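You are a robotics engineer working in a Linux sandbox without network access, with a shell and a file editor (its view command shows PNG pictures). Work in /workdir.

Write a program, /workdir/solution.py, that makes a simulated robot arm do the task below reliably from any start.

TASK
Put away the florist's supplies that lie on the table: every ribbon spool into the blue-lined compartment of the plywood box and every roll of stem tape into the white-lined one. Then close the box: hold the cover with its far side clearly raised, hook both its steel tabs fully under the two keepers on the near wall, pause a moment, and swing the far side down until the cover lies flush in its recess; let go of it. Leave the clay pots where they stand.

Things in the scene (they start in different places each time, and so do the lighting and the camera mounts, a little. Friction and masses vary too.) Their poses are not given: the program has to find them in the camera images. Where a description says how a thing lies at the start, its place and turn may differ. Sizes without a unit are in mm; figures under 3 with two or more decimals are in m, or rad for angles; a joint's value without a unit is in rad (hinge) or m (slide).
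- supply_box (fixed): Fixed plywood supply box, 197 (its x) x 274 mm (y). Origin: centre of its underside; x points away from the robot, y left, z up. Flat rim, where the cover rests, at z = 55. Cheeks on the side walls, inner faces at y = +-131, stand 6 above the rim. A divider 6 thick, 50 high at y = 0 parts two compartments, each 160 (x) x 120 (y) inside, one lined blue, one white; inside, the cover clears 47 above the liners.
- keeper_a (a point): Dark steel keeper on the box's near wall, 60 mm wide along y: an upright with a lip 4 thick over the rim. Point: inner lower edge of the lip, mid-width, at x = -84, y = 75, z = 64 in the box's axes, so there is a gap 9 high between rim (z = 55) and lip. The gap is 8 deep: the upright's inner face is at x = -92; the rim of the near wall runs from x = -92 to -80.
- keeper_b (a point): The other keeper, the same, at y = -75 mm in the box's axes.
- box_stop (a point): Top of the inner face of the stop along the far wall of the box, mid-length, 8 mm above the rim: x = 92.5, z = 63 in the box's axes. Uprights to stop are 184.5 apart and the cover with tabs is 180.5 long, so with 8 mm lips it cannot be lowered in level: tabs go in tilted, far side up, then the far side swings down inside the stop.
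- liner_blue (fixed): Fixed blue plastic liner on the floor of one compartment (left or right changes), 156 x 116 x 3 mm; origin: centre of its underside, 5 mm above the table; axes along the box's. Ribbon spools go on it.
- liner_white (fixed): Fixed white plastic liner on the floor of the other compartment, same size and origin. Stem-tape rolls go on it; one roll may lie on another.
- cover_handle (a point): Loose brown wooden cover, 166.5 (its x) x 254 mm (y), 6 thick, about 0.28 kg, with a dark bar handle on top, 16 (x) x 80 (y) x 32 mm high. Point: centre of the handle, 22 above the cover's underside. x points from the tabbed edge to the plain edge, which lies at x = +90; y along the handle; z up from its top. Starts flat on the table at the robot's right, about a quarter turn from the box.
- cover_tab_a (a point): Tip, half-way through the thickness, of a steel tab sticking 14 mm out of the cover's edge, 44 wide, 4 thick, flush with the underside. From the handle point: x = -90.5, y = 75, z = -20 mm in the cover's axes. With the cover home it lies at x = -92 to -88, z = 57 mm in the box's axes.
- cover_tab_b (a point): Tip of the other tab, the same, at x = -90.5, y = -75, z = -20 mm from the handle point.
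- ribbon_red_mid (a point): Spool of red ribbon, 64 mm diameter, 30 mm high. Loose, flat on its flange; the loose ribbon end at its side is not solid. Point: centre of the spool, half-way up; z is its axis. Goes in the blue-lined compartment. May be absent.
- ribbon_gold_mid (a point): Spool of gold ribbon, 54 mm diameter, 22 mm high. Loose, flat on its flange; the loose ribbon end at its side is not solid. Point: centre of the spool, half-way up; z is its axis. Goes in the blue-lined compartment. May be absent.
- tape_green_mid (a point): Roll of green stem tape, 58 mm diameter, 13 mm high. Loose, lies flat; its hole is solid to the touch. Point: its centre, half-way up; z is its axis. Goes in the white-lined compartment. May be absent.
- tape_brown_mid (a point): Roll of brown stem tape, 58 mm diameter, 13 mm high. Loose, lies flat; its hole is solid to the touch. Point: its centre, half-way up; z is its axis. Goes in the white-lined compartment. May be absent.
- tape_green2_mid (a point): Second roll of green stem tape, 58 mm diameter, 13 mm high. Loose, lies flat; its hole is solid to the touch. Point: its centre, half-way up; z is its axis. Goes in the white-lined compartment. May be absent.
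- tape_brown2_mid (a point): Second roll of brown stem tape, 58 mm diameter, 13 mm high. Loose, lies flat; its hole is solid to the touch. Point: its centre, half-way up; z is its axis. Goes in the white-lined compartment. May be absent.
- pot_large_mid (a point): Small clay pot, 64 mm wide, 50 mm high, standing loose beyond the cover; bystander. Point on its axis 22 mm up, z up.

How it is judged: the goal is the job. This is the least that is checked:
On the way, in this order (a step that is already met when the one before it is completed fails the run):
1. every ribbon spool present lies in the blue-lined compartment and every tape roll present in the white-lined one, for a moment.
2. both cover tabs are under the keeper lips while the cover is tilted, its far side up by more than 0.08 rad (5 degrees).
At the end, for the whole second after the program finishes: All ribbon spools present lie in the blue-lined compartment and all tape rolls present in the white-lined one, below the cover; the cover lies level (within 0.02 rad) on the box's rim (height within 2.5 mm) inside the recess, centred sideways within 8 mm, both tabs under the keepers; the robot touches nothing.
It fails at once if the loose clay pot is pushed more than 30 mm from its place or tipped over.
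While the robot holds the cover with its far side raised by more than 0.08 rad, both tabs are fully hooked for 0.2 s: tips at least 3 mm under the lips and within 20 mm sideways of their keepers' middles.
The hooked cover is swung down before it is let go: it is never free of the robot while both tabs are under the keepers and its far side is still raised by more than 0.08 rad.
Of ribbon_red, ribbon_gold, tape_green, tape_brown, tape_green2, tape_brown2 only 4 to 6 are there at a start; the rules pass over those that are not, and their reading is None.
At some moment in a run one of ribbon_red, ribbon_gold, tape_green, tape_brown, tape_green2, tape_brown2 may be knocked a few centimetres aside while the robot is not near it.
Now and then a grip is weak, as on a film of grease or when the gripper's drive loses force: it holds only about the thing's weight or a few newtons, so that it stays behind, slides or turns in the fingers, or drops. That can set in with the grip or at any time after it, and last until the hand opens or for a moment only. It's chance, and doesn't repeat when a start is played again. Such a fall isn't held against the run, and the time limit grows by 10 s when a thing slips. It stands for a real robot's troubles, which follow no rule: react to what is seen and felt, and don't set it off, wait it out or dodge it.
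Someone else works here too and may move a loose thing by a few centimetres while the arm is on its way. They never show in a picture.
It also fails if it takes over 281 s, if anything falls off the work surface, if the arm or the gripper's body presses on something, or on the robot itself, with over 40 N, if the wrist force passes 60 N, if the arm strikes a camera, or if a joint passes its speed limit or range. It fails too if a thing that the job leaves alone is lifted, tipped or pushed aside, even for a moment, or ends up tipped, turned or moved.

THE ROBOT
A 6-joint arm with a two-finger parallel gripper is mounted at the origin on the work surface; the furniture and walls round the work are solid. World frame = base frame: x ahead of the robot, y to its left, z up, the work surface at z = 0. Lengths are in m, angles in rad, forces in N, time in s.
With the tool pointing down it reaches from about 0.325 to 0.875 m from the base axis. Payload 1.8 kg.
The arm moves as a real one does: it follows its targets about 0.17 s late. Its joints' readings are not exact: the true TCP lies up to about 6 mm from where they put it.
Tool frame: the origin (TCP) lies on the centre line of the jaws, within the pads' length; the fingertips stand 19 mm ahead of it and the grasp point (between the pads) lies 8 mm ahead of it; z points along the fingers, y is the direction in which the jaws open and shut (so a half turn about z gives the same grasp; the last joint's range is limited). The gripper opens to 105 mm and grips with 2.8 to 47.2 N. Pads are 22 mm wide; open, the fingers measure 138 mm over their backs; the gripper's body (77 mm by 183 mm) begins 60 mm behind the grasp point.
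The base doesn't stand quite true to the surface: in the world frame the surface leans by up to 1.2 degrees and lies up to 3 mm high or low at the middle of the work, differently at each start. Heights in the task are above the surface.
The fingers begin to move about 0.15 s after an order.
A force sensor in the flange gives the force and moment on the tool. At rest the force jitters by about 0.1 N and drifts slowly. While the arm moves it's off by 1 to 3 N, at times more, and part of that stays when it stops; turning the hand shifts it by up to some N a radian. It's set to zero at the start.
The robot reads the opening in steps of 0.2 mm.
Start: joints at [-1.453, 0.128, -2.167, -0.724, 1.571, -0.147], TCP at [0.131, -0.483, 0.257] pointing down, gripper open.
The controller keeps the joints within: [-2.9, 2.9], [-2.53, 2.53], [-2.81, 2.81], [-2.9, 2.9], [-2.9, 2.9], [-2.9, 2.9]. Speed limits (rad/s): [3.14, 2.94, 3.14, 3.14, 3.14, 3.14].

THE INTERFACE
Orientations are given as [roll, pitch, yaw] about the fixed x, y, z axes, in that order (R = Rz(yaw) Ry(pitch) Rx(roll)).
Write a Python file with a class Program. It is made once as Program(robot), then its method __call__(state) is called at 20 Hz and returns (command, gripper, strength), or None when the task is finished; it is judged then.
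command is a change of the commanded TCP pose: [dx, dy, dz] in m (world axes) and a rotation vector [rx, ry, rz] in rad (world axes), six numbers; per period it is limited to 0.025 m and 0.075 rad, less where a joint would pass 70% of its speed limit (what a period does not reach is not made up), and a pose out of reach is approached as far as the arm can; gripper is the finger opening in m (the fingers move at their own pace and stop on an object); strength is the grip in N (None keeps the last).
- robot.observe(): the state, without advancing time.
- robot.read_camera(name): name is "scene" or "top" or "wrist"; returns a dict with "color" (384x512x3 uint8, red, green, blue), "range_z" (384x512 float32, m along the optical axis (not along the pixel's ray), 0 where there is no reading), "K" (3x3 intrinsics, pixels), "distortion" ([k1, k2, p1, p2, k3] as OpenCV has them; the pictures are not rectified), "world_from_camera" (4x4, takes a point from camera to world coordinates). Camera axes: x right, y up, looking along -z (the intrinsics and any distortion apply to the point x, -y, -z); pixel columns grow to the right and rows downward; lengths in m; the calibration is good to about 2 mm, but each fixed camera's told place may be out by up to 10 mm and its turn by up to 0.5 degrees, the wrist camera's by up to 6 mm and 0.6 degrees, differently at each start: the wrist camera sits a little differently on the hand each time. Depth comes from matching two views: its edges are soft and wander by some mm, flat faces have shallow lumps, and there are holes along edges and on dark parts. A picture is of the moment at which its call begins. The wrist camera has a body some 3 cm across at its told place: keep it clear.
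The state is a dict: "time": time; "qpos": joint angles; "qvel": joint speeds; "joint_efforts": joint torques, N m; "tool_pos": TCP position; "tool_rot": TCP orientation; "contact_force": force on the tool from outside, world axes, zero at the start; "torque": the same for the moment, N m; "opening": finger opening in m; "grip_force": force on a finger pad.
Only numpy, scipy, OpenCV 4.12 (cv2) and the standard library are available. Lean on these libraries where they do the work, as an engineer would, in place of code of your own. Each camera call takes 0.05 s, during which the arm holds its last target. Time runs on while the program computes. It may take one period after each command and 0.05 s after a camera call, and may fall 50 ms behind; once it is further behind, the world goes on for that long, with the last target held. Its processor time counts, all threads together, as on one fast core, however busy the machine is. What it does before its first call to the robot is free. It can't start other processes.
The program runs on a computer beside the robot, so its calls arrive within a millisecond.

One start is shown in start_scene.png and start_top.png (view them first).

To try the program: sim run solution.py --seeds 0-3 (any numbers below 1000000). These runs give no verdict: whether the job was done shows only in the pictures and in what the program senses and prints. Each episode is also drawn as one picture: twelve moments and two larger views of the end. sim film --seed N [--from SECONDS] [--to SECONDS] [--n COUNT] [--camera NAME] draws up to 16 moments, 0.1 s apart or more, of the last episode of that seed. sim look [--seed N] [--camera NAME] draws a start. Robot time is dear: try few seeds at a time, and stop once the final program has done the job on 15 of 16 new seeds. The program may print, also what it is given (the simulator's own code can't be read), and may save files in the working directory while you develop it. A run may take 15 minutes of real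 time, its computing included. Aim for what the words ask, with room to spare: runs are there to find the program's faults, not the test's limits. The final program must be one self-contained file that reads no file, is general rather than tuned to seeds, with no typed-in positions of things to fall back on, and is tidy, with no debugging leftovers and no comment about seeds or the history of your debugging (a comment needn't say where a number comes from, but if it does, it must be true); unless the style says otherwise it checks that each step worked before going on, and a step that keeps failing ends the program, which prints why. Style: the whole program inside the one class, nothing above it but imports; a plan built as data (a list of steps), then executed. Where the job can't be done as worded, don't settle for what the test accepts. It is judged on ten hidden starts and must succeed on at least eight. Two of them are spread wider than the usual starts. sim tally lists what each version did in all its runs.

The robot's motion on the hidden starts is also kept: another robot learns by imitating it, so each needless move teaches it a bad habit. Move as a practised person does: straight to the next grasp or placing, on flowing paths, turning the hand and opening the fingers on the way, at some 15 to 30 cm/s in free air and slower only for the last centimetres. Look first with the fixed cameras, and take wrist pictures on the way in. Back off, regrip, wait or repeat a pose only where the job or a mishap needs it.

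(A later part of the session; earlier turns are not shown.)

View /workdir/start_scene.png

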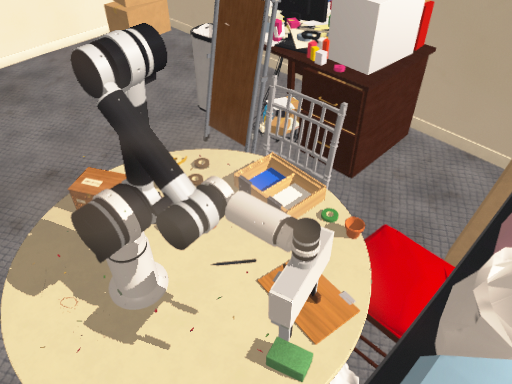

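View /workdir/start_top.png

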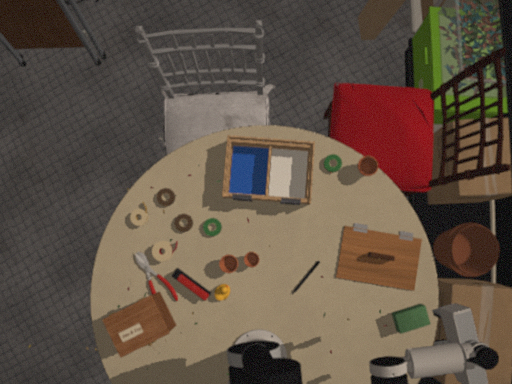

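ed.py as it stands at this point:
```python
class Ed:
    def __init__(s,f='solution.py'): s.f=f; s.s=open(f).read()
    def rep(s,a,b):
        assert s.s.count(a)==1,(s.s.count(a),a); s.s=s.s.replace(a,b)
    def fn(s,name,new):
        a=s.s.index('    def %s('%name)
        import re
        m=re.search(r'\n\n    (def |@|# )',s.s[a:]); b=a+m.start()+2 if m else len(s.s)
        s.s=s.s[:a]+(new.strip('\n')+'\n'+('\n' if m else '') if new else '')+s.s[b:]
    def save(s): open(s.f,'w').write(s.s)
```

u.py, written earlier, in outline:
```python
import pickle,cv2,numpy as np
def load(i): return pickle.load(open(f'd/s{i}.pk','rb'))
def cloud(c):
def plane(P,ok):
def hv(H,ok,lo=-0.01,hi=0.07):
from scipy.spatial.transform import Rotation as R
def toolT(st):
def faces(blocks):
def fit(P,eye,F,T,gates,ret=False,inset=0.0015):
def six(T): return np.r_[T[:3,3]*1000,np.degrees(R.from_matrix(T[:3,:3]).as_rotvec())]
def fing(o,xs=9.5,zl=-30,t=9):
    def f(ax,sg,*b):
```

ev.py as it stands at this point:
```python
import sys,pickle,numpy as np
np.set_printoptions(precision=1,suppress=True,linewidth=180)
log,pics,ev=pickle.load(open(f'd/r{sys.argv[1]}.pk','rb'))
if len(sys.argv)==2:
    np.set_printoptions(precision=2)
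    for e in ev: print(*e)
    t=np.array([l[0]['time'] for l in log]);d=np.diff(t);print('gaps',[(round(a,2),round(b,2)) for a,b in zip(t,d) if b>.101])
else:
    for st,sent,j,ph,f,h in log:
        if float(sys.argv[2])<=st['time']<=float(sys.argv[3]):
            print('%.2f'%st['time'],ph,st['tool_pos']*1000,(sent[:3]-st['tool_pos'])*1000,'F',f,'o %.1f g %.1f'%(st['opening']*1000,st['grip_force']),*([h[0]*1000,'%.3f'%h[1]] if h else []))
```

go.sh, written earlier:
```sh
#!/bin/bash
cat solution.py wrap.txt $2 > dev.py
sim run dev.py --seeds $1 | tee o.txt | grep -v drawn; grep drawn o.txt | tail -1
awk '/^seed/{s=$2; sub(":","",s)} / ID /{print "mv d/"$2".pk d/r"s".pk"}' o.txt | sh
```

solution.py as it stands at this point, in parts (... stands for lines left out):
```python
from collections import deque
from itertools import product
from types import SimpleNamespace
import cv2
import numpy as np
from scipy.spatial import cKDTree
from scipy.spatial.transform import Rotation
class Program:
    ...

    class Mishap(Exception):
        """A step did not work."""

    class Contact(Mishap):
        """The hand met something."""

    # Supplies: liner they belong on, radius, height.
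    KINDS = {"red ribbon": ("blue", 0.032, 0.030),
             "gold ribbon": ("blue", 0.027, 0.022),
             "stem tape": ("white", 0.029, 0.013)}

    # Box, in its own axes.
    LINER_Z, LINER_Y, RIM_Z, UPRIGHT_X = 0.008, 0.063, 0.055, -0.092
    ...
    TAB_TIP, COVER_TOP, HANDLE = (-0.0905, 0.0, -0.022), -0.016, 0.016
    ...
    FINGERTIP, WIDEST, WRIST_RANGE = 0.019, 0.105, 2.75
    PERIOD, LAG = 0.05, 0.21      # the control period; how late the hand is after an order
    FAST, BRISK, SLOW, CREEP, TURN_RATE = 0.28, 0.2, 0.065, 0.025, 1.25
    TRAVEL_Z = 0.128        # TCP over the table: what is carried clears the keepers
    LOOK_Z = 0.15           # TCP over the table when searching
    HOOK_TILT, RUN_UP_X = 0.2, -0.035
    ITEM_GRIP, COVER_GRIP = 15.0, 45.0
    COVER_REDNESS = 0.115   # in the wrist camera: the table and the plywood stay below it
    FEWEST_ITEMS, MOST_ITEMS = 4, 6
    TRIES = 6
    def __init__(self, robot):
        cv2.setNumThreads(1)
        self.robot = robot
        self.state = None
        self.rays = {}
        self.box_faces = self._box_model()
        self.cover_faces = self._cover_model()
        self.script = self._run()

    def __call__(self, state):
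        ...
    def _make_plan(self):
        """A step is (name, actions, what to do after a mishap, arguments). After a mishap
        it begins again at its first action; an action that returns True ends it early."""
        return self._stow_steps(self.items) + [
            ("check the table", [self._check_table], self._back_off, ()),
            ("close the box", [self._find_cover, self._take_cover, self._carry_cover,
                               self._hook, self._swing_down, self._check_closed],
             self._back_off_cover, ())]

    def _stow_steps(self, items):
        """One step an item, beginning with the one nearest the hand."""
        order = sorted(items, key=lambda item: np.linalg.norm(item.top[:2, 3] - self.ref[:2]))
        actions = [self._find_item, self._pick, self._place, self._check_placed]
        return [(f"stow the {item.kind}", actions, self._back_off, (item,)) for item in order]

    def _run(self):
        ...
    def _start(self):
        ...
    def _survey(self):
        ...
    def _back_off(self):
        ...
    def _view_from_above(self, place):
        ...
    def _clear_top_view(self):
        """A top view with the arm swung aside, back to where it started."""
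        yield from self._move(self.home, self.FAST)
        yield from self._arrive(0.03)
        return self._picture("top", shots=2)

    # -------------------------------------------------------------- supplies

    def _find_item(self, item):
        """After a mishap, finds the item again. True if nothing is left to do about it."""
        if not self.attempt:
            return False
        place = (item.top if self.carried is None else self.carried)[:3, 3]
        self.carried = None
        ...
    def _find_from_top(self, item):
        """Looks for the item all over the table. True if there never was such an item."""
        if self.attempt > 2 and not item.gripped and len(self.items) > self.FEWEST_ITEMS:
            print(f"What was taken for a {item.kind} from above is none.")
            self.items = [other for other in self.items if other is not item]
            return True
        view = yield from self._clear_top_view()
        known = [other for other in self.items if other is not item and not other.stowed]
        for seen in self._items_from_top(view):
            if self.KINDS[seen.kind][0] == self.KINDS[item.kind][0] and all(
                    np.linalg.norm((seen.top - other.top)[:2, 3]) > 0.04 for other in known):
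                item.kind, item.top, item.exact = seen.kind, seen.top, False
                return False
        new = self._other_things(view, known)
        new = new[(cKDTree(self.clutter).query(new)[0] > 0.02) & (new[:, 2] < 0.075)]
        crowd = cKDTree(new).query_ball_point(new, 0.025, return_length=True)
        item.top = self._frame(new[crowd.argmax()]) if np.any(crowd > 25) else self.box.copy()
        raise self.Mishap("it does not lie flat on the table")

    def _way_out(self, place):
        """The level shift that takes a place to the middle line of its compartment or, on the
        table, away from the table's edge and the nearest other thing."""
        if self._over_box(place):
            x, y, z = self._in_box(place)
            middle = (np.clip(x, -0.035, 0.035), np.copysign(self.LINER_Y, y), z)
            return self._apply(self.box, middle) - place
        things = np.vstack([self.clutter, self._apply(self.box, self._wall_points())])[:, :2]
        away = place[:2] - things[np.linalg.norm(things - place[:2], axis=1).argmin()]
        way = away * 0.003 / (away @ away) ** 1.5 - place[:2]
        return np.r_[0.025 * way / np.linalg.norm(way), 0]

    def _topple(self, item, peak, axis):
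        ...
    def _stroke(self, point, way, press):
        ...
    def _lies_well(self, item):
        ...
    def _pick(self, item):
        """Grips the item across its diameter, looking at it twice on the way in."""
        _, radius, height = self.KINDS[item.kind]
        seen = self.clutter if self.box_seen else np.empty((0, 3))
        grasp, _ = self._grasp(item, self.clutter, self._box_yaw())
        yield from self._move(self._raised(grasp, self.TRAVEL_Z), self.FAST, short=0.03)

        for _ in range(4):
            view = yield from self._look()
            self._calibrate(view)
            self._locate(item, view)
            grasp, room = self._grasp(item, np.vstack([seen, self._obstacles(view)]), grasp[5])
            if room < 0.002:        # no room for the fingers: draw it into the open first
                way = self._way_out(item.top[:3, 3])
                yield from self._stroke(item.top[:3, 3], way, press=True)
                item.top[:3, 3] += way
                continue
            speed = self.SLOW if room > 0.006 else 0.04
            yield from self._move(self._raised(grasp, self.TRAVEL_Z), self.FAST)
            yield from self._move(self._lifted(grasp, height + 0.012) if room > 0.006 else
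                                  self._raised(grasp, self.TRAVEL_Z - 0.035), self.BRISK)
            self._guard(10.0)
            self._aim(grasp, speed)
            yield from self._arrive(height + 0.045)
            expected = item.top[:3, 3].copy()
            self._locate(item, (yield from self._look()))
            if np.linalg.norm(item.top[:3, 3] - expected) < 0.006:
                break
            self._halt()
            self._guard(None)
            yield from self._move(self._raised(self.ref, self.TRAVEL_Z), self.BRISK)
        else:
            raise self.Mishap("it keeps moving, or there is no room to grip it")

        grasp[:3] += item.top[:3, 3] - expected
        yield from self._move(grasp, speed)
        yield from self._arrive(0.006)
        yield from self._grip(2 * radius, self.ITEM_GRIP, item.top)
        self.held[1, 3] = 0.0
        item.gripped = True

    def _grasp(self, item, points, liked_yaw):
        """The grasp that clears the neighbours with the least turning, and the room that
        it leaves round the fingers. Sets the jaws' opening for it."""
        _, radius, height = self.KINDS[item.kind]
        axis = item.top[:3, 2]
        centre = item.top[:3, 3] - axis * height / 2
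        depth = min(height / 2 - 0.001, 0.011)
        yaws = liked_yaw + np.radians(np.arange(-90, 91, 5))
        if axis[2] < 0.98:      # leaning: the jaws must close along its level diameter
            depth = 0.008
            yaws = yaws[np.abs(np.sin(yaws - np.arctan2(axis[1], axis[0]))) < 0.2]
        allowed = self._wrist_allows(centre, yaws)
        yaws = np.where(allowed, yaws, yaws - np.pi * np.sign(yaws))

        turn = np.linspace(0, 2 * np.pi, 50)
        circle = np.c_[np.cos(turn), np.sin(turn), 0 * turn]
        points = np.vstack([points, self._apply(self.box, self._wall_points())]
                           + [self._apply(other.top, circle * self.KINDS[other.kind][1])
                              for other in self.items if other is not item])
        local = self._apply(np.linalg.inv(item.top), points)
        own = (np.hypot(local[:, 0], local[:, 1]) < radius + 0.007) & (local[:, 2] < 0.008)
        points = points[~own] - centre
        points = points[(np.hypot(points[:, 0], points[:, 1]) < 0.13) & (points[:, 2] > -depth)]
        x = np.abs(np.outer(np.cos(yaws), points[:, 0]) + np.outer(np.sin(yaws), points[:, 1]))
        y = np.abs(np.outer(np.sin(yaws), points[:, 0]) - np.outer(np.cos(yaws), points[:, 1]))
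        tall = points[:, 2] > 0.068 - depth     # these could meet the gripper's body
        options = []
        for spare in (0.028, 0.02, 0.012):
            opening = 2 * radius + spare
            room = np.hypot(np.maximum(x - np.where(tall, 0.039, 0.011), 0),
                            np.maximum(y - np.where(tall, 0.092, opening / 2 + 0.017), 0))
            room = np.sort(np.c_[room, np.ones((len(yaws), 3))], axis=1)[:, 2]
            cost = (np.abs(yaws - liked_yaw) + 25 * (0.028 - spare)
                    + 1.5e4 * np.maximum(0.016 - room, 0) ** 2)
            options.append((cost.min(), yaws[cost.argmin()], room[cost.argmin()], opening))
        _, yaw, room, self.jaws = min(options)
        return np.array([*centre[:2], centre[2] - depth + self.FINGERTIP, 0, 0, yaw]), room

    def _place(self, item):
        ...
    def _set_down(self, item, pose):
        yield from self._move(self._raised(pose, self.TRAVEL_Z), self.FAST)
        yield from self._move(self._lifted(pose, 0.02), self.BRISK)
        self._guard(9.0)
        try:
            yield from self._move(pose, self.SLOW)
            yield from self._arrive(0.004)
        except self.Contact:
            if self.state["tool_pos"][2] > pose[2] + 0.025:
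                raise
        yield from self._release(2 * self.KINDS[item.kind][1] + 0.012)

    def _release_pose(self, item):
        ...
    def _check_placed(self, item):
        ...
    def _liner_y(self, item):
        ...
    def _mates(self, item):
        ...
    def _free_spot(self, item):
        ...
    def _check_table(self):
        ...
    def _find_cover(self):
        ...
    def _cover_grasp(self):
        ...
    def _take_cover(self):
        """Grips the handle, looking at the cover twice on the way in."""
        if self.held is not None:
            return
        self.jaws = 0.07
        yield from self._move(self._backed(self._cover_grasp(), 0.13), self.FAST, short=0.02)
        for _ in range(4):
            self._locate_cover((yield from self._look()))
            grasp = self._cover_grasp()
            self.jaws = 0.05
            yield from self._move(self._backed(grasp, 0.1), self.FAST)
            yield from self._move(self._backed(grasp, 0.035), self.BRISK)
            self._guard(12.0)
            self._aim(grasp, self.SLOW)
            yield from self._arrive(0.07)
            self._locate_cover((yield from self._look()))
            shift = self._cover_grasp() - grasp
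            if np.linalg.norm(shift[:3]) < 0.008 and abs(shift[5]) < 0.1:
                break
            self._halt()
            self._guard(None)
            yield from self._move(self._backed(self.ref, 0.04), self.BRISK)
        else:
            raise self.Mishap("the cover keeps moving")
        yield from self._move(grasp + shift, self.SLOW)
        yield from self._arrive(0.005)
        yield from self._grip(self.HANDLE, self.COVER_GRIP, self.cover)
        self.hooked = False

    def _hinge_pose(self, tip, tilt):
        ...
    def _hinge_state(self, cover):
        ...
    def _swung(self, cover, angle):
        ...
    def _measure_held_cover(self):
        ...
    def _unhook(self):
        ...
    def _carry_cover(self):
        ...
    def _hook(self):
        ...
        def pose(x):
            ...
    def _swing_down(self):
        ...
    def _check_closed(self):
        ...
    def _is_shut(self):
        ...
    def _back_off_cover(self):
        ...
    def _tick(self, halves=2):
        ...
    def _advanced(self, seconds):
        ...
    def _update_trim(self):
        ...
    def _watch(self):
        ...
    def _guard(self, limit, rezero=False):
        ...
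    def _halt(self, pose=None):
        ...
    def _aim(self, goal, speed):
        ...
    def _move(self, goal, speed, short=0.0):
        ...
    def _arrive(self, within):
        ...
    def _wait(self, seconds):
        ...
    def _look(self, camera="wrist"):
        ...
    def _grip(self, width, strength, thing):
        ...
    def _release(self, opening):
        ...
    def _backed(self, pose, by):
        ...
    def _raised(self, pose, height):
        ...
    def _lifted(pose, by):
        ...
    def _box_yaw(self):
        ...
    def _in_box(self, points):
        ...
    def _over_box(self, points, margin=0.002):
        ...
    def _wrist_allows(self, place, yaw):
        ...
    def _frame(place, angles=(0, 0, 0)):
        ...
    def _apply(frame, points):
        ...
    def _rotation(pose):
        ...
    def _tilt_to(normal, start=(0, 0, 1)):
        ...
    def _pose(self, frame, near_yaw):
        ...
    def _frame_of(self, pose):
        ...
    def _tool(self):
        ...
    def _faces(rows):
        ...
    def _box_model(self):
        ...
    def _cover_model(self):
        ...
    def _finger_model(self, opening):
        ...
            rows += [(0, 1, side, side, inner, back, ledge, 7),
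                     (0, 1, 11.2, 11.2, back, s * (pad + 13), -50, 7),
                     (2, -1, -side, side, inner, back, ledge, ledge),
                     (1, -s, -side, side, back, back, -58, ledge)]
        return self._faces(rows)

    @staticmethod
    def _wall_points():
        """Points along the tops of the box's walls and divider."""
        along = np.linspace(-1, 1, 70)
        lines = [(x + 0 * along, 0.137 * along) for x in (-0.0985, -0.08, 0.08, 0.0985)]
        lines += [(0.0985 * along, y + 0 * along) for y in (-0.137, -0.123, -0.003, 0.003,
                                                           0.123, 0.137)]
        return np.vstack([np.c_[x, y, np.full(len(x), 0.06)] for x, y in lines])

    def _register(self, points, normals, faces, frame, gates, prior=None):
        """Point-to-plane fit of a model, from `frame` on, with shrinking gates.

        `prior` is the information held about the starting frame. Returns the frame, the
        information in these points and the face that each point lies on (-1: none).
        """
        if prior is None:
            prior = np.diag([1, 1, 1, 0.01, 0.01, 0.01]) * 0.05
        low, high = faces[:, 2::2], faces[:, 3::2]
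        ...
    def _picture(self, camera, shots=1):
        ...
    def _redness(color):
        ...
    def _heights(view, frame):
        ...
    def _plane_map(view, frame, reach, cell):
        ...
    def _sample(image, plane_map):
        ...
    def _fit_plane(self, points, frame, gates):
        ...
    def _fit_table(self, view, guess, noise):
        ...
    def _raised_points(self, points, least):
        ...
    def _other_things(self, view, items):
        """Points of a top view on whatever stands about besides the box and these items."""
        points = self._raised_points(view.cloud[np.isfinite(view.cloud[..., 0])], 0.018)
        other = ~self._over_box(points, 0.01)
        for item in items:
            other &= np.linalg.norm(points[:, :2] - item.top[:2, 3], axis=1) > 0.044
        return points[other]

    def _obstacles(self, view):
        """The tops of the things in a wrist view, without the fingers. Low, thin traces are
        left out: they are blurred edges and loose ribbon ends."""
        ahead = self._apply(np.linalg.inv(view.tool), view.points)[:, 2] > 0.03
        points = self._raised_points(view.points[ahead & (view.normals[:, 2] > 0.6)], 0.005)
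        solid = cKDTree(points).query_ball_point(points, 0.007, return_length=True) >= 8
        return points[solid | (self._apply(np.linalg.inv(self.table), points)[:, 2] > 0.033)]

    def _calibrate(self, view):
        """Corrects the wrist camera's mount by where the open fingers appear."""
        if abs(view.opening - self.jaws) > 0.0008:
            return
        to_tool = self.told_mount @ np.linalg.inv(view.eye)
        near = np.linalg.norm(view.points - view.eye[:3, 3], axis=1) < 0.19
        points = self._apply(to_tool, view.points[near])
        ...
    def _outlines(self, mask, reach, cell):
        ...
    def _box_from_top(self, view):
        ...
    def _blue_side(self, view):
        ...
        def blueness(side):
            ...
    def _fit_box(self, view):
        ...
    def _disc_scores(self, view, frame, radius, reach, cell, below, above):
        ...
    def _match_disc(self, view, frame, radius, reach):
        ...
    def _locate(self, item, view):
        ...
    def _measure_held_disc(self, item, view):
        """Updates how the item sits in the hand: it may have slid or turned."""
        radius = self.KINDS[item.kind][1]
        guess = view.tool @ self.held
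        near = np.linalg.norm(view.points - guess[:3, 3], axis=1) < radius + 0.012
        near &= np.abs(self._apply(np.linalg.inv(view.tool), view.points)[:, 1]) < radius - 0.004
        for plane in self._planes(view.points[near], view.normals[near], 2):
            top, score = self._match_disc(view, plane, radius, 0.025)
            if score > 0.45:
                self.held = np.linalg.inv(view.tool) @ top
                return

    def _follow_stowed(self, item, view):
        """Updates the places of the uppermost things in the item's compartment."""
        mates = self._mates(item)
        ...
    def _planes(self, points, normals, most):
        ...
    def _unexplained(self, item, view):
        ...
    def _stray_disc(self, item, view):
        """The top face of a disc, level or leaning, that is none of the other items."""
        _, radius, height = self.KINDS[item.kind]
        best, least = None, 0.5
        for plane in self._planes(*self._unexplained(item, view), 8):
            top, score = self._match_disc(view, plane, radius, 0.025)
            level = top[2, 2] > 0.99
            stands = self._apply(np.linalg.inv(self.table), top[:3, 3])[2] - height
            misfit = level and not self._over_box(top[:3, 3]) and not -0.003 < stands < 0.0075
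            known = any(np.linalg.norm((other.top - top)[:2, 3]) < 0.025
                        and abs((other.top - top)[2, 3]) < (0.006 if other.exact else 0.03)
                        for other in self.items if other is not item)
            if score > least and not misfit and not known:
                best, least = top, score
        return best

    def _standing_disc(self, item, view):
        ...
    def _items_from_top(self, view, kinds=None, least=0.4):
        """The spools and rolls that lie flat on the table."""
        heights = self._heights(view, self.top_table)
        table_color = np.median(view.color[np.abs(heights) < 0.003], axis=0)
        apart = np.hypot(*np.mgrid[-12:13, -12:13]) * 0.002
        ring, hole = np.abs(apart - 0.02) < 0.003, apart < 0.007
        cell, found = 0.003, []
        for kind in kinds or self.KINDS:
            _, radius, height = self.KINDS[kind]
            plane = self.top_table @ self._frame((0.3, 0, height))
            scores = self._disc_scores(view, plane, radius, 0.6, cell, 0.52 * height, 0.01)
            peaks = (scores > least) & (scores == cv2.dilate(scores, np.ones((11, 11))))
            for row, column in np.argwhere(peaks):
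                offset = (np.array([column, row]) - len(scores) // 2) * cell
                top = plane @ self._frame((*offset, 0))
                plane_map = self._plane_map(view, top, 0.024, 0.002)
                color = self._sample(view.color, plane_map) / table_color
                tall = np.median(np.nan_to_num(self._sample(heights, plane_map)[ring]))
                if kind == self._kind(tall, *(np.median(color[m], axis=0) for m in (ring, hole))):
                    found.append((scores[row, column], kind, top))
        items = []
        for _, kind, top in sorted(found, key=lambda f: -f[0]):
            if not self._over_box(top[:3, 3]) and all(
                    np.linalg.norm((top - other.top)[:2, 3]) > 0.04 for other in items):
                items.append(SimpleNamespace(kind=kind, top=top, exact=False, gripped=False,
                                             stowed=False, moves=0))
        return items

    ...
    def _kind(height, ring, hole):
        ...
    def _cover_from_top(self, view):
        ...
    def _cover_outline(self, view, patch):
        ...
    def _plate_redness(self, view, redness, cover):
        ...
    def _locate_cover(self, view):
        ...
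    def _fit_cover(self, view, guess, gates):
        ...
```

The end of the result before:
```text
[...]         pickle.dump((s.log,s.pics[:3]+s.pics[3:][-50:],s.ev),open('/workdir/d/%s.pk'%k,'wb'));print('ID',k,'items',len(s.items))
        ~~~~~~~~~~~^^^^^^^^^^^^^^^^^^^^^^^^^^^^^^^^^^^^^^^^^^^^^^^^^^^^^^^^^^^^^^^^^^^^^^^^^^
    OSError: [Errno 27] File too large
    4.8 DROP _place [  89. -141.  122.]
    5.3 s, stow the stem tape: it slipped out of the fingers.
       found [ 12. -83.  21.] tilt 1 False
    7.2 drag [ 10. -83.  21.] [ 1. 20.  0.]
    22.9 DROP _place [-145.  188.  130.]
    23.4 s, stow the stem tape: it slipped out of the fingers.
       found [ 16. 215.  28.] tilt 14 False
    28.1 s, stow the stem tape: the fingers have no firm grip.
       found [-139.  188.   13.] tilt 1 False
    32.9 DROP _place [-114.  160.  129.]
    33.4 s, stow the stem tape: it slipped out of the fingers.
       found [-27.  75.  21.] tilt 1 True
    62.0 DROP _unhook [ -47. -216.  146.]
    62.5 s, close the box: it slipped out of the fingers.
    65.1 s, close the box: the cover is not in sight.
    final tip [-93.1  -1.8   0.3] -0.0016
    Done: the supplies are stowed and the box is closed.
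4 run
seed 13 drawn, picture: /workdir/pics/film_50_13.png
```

```bash
cd /workdir; python3 - <<'E'
from ed import Ed
e=Ed()
e.fn('_obstacles','''
    def _obstacles(self, view):
        """The tops of the things round the box in a wrist view, without the fingers. Low, thin
        traces are left out: they are blurred edges and loose ribbon ends."""
        keep = self._apply(np.linalg.inv(view.tool), view.points)[:, 2] > 0.03
        keep &= (view.normals[:, 2] > 0.6) & ~self._over_box(view.points)
        points = self._raised_points(view.points[keep], 0.005)
        solid = cKDTree(points).query_ball_point(points, 0.007, return_length=True) >= 8
        return points[solid | (self._apply(np.linalg.inv(self.table), points)[:, 2] > 0.033)]
''')
e.rep('''        points = points[(np.hypot(points[:, 0], points[:, 1]) < 0.13) & (points[:, 2] > -depth)]
''','''        points = points[(np.hypot(*points[:, :2].T) < 0.13) & (points[:, 2] > 0.001 - depth)]
''')
e.rep('''            top, score = self._match_disc(view, plane, radius, 0.025)
            level =''','''            top, score = self._match_disc(view, plane, radius, 0.025)
            if score < 0.4:
                continue
            apart = np.hypot(*self._apply(np.linalg.inv(top), view.points)[:, :2].T)
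            plane = self._fit_plane(view.points[np.abs(apart - 0.02) < 0.005], top,
                                    (0.008, 0.004, 0.002))
            top, score = self._match_disc(view, plane, radius, 0.01)
            level =''')
e.rep("            if room < 0.002:        # no room for the fingers: draw it into the open first\n                way = self._way_out(item.top[:3, 3])\n","""            way = self._way_out(item.top[:3, 3])
            if room < 0.002 and np.linalg.norm(way) > 0.005:    # draw it into the open first
""")
e.save()
s=open('wrap.txt').read().replace("s.pics[:3]+s.pics[3:][-50:]","[p[:4]+(dict(p[4],range_z=p[4]['range_z'].astype(np.float16 if p[2]=='wrist' else np.float32)),) for p in s.pics[:3]+s.pics[3:][-50:]]");open('wrap.txt','w').write(s)
E
cat > t7.py <<'E'
from u import *
import sys
from solution import Program
class Fake:
    def read_camera(s,n): return dict(s.c[n],range_z=s.c[n]['range_z'].astype(np.float32))
for e in sys.argv[1:]:
    log,pics,ev=pickle.load(open(f'd/r{e}.pk','rb'));f=Fake();f.c={'top':pics[1][4],'wrist':pics[0][4]}
    p=Program(f);p.state=pics[0][3];p._start();p._survey();it=min(p.items,key=lambda i:np.linalg.norm(i.top[:2,3]-p.ref[:2]))
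    for t,ph,n,st,c in pics[3:]:
        if ph!='_find_item':continue
        p.state=st;f.c['wrist']=c;v=p._picture('wrist');p._fit_box(v);p.table=p._fit_table(v,p.table,.002)
        it.top=p._stray_disc(it,v);g,r=p._grasp(it,np.vstack([p.clutter,p._obstacles(v)]),p._box_yaw());print(e,t,p._in_box(it.top[:3,3])*1000,r*1000,p.jaws,g[5]-p._box_yaw())
E
python3 t7.py 10 11
```

```text
10 5.9 [ 49.92 -57.41  20.93] 3.0520433867903947 0.07 0.3490658503988659
10 23.6 [ 37.25 -60.84  20.64] 7.8912843250439 0.07 0.5235987755982988
10 41.05 [ 38.11 -62.45  20.85] 6.914257357349844 0.07 0.0
10 57.8 [ 37.73 -63.83  20.82] 7.691203225859478 0.07 0.0
10 74.55 [ 38.29 -64.28  20.79] 7.2852159961890175 0.07 0.0
11 5.75 [ 42.52 -38.47  30.09] 0.0 0.082 0.0
11 22.2 [ 37.76 -63.31  30.2 ] 9.731656981444187 0.066 0.0
11 38.1 [ 36.86 -62.4   30.13] 9.41155045834801 0.066 0.0
11 54.0 [ 38.06 -63.21  30.21] 9.713551309970057 0.066 0.0
11 69.95 [ 36.77 -63.21  30.17] 9.832923199930537 0.066 0.0
```

```bash
cd /workdir; (cat inj2.txt; cat <<'E'

Inj=Program
class Program(Inj):
    COVER=(99,100)
    def inject(s,out):
        out=super().inject(out);t=s.state['time']
        if s.held is not None and s.held_width<.02:
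            if not hasattr(s,'wk'): s.wk=t+s.rng.uniform(1,6.5);s.said=False
            if s.wk and t>s.wk:
                if not s.said: print('%.1f WEAK'%t,s.phase);s.said=True
                return out[0],out[1],2.8
        elif getattr(s,'said',False) and s.jaws>0: s.wk=None
        return out
E
) > inj3.txt; ./go.sh 6,10,12,14 inj3.txt
```

```text
seed 6: stopped at 15.41 s: the force at the wrist passed 60 N (15.41 s)
  peaks (forces smoothed over 0.04 s; joint_speed as a share of its limit): {'wrist_N': 61.22, 'joint_speed': 0.35}
  printed:
    5.7 DROP _place [-59. 179. 121.]
    6.1 s, stow the red ribbon: it slipped out of the fingers.
       found [-0. 47. 38.] tilt 1 True
    10.8 DROP _place [-116.  183.  131.]
    11.2 s, stow the stem tape: it slipped out of the fingers.
       found [-77. 133.  74.] tilt 1 False
    13.2 s, stow the stem tape: the hand met something.
       found [-77. 134.  74.] tilt 1 False
    15.2 s, stow the stem tape: the hand met something.
seed 10: ran (55.25 s)
  peaks (forces smoothed over 0.04 s; joint_speed as a share of its limit): {'wrist_N': 13.88, 'joint_speed': 0.5}; upsets: ['tape_brown knocked at 18.6 s']
  printed:
    4.7 DROP _place [  59. -180.  127.]
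    5.2 s, stow the stem tape: it slipped out of the fingers.
       found [ 45. -81.  21.] tilt 1 False
    6.2 drag [ 45. -81.  21.] [-8. 19.  0.]
    18.2 DROP _place [-172.  121.   99.]
    18.6 s, stow the stem tape: it slipped out of the fingers.
       found [-53. 241.  13.] tilt 1 False
    21.9 s, stow the stem tape: it slipped out of the fingers.
       found [-54. 242.  13.] tilt 1 False
    24.9 DROP _place [-50. 204. 130.]
    25.4 s, stow the stem tape: it slipped out of the fingers.
       found [-50.  68.  21.] tilt 1 True
    32.2 s, stow the stem tape: it is not where it was seen.
       found [-125.  115.   13.] tilt 1 False
    50.8 WEAK _hook
    final tip [-92.3   1.7   0.4] -0.002
    Done: the supplies are stowed and the box is closed.
    ID 0238fe7a items 5
seed 12: ran (81.3 s)
  peaks (forces smoothed over 0.04 s; joint_speed as a share of its limit): {'wrist_N': 7.11, 'joint_speed': 0.41}; upsets: ['tape_green knocked at 15.7 s']
  printed:
    4.5 DROP _place [ 129. -199.  122.]
    5.0 s, stow the stem tape: it slipped out of the fingers.
    8.5 s, stow the stem tape: it does not lie flat on the table.
    14.6 s, stow the stem tape: it does not lie flat on the table.
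    28.4 DROP _place [-16. 175. 126.]
    28.9 s, stow the stem tape: it slipped out of the fingers.
       found [39. 31. 21.] tilt 1 True
    33.5 DROP _place [-113.  150.  131.]
    34.0 s, stow the stem tape: it slipped out of the fingers.
       found [-6. 66. 21.] tilt 0 False
    54.5 s, stow the stem tape: it is not where it was seen.
    59.5 s, stow the stem tape: it does not lie flat on the table.
    65.5 s, stow the stem tape: it does not lie flat on the table.
    What was taken for a stem tape from above is none.
    73.9 WEAK _unhook
    final tip [-92.3  -2.6   0.1] 0.0002
    Done: the supplies are stowed and the box is closed.
    ID 01efe730 items 4
seed 14: ran (54.58 s, 0.07 s of it while the program computed)
  peaks (forces smoothed over 0.04 s; joint_speed as a share of its limit): {'wrist_N': 7.94, 'joint_speed': 0.52}
  printed:
    4.9 DROP _place [   6. -129.  133.]
    5.4 s, stow the stem tape: it slipped out of the fingers.
       found [ 50. -63.  21.] tilt 0 True
    9.7 DROP _place [-66. 154. 131.]
    10.1 s, stow the stem tape: it slipped out of the fingers.
       found [-32.  43.  21.] tilt 0 False
    11.1 drag [-32.  43.  21.] [-2. 20. -0.]
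    24.6 DROP _place [-107.  172.  127.]
    25.0 s, stow the stem tape: it slipped out of the fingers.
       found [-136.  102.   13.] tilt 1 False
    49.2 WEAK _hook
    final tip [-92.2  -1.6   0. ] 0.0002
    Done: the supplies are stowed and the box is closed.
    ID 01f3974f items 5
4 run
seed 14 drawn, picture: /workdir/pics/film_54_14.png
```

```bash
cd /workdir; python3 ev.py 12 | awk '$1<24 || ($1>50 && $1<70)' | cut -c1-70 | grep -v "disc 0\.[0-3]"; sim film --seed 12 --from 4.5 --to 70 --n 16 --camera top
```

```text
0.0 _find_item
0.0 _pick
2.2   disc 0.94 [ 9. -6. -0.] dist 172
2.95   disc 0.99 [ 0.  -0.  -0.1] dist 48
3.4 _grip
3.8   gripped 56.9 tipz 2.6 [-0.1  0.3 -0.2] 15.000121551565826
3.8 _place
5.0 _back_off
5.1 _find_item
5.85   box [556.3 -16.1   0.3] [-0.19 -0.5  -5.42]
5.85   disc 0.43 [10.7 14.3 18.8] dist 209
8.5 _back_off
9.0 _find_item
11.85   box [556.4 -16.4   0.1] [-0.28 -0.57 -5.33]
14.55 _back_off
15.05 _find_item
17.9   box [556.4 -16.4   0.1] [-0.3  -0.59 -5.29]
20.6 _pick
50.7   box [556.1 -16.7  -0.2] [-0.4  -0.52 -5.27]
50.7   disc 0.8 [ 0. -0. -0.] dist 6
51.85 _release
52.05 _check_placed
52.4   disc 0.92 [-0.1 -1.   0.3] dist 13
52.4 _find_item
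52.4 _pick
54.55 _back_off
54.7 _find_item
55.0   box [556.1 -16.7  -0.2] [-0.4  -0.52 -5.27]
59.5 _back_off
60.0 _find_item
62.8   box [556.2 -16.7  -0.2] [-0.42 -0.51 -5.22]
65.5 _back_off
66.0 _find_item
68.8   box [556.2 -16.7  -0.1] [-0.43 -0.49 -5.21]
68.8 _check_table
69.1 _find_cover
69.1 _take_cover
picture: /workdir/pics/part_3_12.png
```

View /workdir/pics/part_3_12.png

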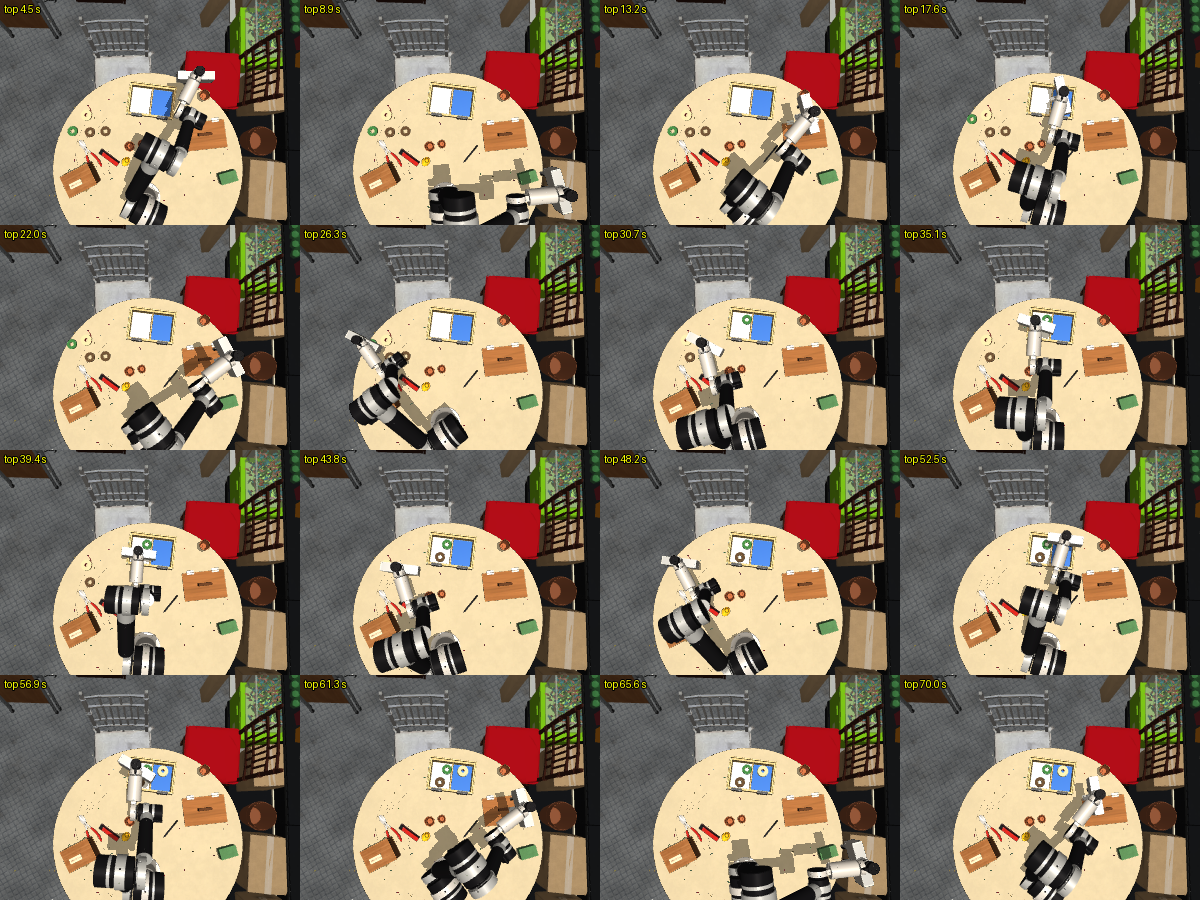

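```bash
cd /workdir; python3 - <<'E'
from ed import Ed
e=Ed()
e.fn('_wall_points','''
    def _wall_points():
        """Points along the top edges of the box's walls, divider and keepers (rows in mm)."""
        lines = [(-92, -137, -92, 137, 55), (-80, -137, -80, 137, 55),
                 (80, -137, 80, 137, 55), (92.5, -137, 92.5, 137, 63), (98.5, -137, 98.5, 137, 63)]
        for s in (1, -1):
            lines += [(-80, 3 * s, 80, 3 * s, 50), (-92, 123 * s, 92, 123 * s, 55),
                      (-98.5, 131 * s, 98.5, 131 * s, 61), (-98.5, 137 * s, 98.5, 137 * s, 61),
                      (-84, 45 * s, -84, 105 * s, 68), (-98.5, 45 * s, -98.5, 105 * s, 68)]
        return np.vstack([np.linspace((x0, y0, z), (x1, y1, z), 1 + int(abs(x1 - x0 + y1 - y0) / 3))
                          for x0, y0, x1, y1, z in lines]) / 1000
''')
e.s=e.s.replace("self._apply(self.box, self._wall_points())","self._apply(self.box, self.walls)")
e.rep("        self.cover_faces = self._cover_model()\n","        self.cover_faces = self._cover_model()\n        self.walls = self._wall_points()\n")
e.rep("(points[:, 2] > 0.001 - depth)]","(points[:, 2] > -depth)]")
e.rep("speed = self.SLOW if room > 0.006 else 0.04","speed = self.SLOW if room > 0.006 and item.top[2, 3] - self.table[2, 3] < 0.05 else 0.035")
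e.rep("speed = self.SLOW if room > 0.006 and item.top[2, 3] - self.table[2, 3] < 0.05 else 0.035","awkward = room < 0.006 or self._over_box(item.top[:3, 3], 0.02) or item.top[2, 2] < 0.98\n            speed = 0.035 if awkward else self.SLOW")
e.rep('''            yield from self._move(self._lifted(grasp, height + 0.012) if room > 0.006 else
                                  self._raised(grasp, self.TRAVEL_Z - 0.035), self.BRISK)
''','''            hover = self._lifted(grasp, height + 0.012)
            if awkward:
                hover[2] = max(hover[2], self._raised(grasp, self.TRAVEL_Z - 0.035)[2])
            yield from self._move(hover, self.BRISK)
''')
e.rep('''            self._halt()
            raise self.Contact(''','''            self._halt(self._pose(self._tool(), self.sent[5]) + np.r_[force * 1e-4, 0, 0, 0])
            raise self.Contact(''')
e.rep('''            ("check the table", [self._check_table], self._back_off, ()),
''','')
e.fn('_check_table','''
    def _recheck_table(self, placed):
        """Follows what has been moved since the last top view, and plans for anything new."""
        view = self._picture("top")
        loose = [item for item in self.items if not item.stowed and item is not placed]
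        seen = []
        for kind in self.KINDS:
            seen += self._items_from_top(view, [kind], least=0.55)
            yield from self._tick()
        pairs = [(np.linalg.norm((item.top - disc.top)[:2, 3]), item, disc)
                 for item, disc in product(loose, seen)]
        for apart, item, disc in sorted(pairs, key=lambda pair: pair[0]):
            alike = self.KINDS[item.kind][0] == self.KINDS[disc.kind][0]
            if item in loose and disc in seen and (apart < 0.03 or apart < 0.12 and alike):
                loose.remove(item)
                seen.remove(disc)
                if apart > 0.02:
                    item.top, item.exact = disc.top, False
        new = [disc for disc in seen if all(np.linalg.norm((disc.top - item.top)[:2, 3]) > 0.04
                                            for item in self.items if item is not placed)]
        if len(self.items) + len(new) <= self.MOST_ITEMS:
            self.items += new
            self.plan[:0] = self._stow_steps(new)
        cover = self._cover_from_top(view)
        if cover is not None:
            self.cover = cover
''')
e.rep('''        yield from self._release(2 * self.KINDS[item.kind][1] + 0.012)
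''','''        yield from self._release(2 * self.KINDS[item.kind][1] + 0.012, self._recheck_table(item))
''')
e.fn('_release','''
    def _release(self, opening, meanwhile=()):
        self.held, self.jaws = None, opening
        self._guard(np.inf)
        clear = min(opening - 0.002, self.state["opening"] + 0.003)
        yield from self._tick()
        yield from meanwhile
        for _ in range(20):
            if self.state["opening"] > clear:
                break
            yield from self._tick()
        self._guard(None, rezero=True)
''')
e.rep('''                items.append(SimpleNamespace(kind=kind, top=top, exact=False, gripped=False,
                                             stowed=False, moves=0))''','''                items.append(self.Item(kind, top))''')
e.rep('''    # Supplies: liner''','''    class Item:
        """A spool or roll. `top` is a frame on the centre of its upper face."""

        def __init__(self, kind, top):
            self.kind, self.top = kind, top
            self.exact = False      # `top` is from the wrist camera
            self.real = False       # it has been gripped, so it is no trick of the top view
            self.stowed = False
            self.spot = None        # where it is to go, in the box's axes
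            self.moves = 0          # how often it has been moved to make room

    # Supplies: liner''')
e.s=e.s.replace("item.gripped","item.real")
e.rep('''                item.kind, item.top, item.exact = seen.kind, seen.top, False
''','''                item.kind, item.top, item.exact = seen.kind, seen.top, False
                for other in known:     # it could be one of them, and this one still missing
                    other.real |= item.real
''')
e.rep('raise self.Mishap("it does not lie flat on the table")','raise self.Mishap("it is not to be seen on the table")')
e.save()
s=open('wrap.txt').read().replace("'_check_table',","");open('wrap.txt','w').write(s)
E
./go.sh 20-25
```

```text
seed 20: ran (45.5 s)
  peaks (forces smoothed over 0.04 s; joint_speed as a share of its limit): {'wrist_N': 23.07, 'joint_speed': 0.56}; upsets: ['ribbon_gold was moved 26 mm at 1.5 s']
  printed:
    final tip [-92.   -0.9  -0.2] 0.0018
    Done: the supplies are stowed and the box is closed.
    ID 021ccc67 items 5
seed 21: ran (43.5 s, 0.05 s of it while the program computed)
  peaks (forces smoothed over 0.04 s; joint_speed as a share of its limit): {'wrist_N': 13.15, 'joint_speed': 0.42}
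  printed:
    final tip [-93.    1.4   0.6] -0.0053
    Done: the supplies are stowed and the box is closed.
    ID 0250cf5a items 5
seed 22: ran (49.7 s)
  peaks (forces smoothed over 0.04 s; joint_speed as a share of its limit): {'wrist_N': 12.15, 'joint_speed': 0.55}
  printed:
    final tip [-92.6  -2.    0.1] -0.0004
    Done: the supplies are stowed and the box is closed.
    ID 023d2505 items 6
seed 23: ran (49.05 s)
  peaks (forces smoothed over 0.04 s; joint_speed as a share of its limit): {'wrist_N': 16.53, 'joint_speed': 0.42}; upsets: ['ribbon_red was moved 27 mm at 5.7 s', 'tape_green2 knocked at 36.6 s']
  printed:
    final tip [-91.8  -1.    0.2] 0.0006
    Done: the supplies are stowed and the box is closed.
    ID 0202d32c items 6
seed 24: ran (49.75 s)
  peaks (forces smoothed over 0.04 s; joint_speed as a share of its limit): {'wrist_N': 11.49, 'joint_speed': 0.52}; upsets: ['ribbon_red was moved 35 mm at 5.6 s', 'tape_green knocked at 32.0 s']
  printed:
    final tip [-92.4  -1.6   0.4] -0.0018
    Done: the supplies are stowed and the box is closed.
    ID 020cccef items 6
seed 25: ran (41.8 s)
  peaks (forces smoothed over 0.04 s; joint_speed as a share of its limit): {'wrist_N': 13.48, 'joint_speed': 0.32}
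  printed:
    final tip [-92.4  -0.7   1. ] -0.0066
    Done: the supplies are stowed and the box is closed.
    ID 022f10ad items 5
6 run
seed 25 drawn, picture: /workdir/pics/film_60_25.png
```

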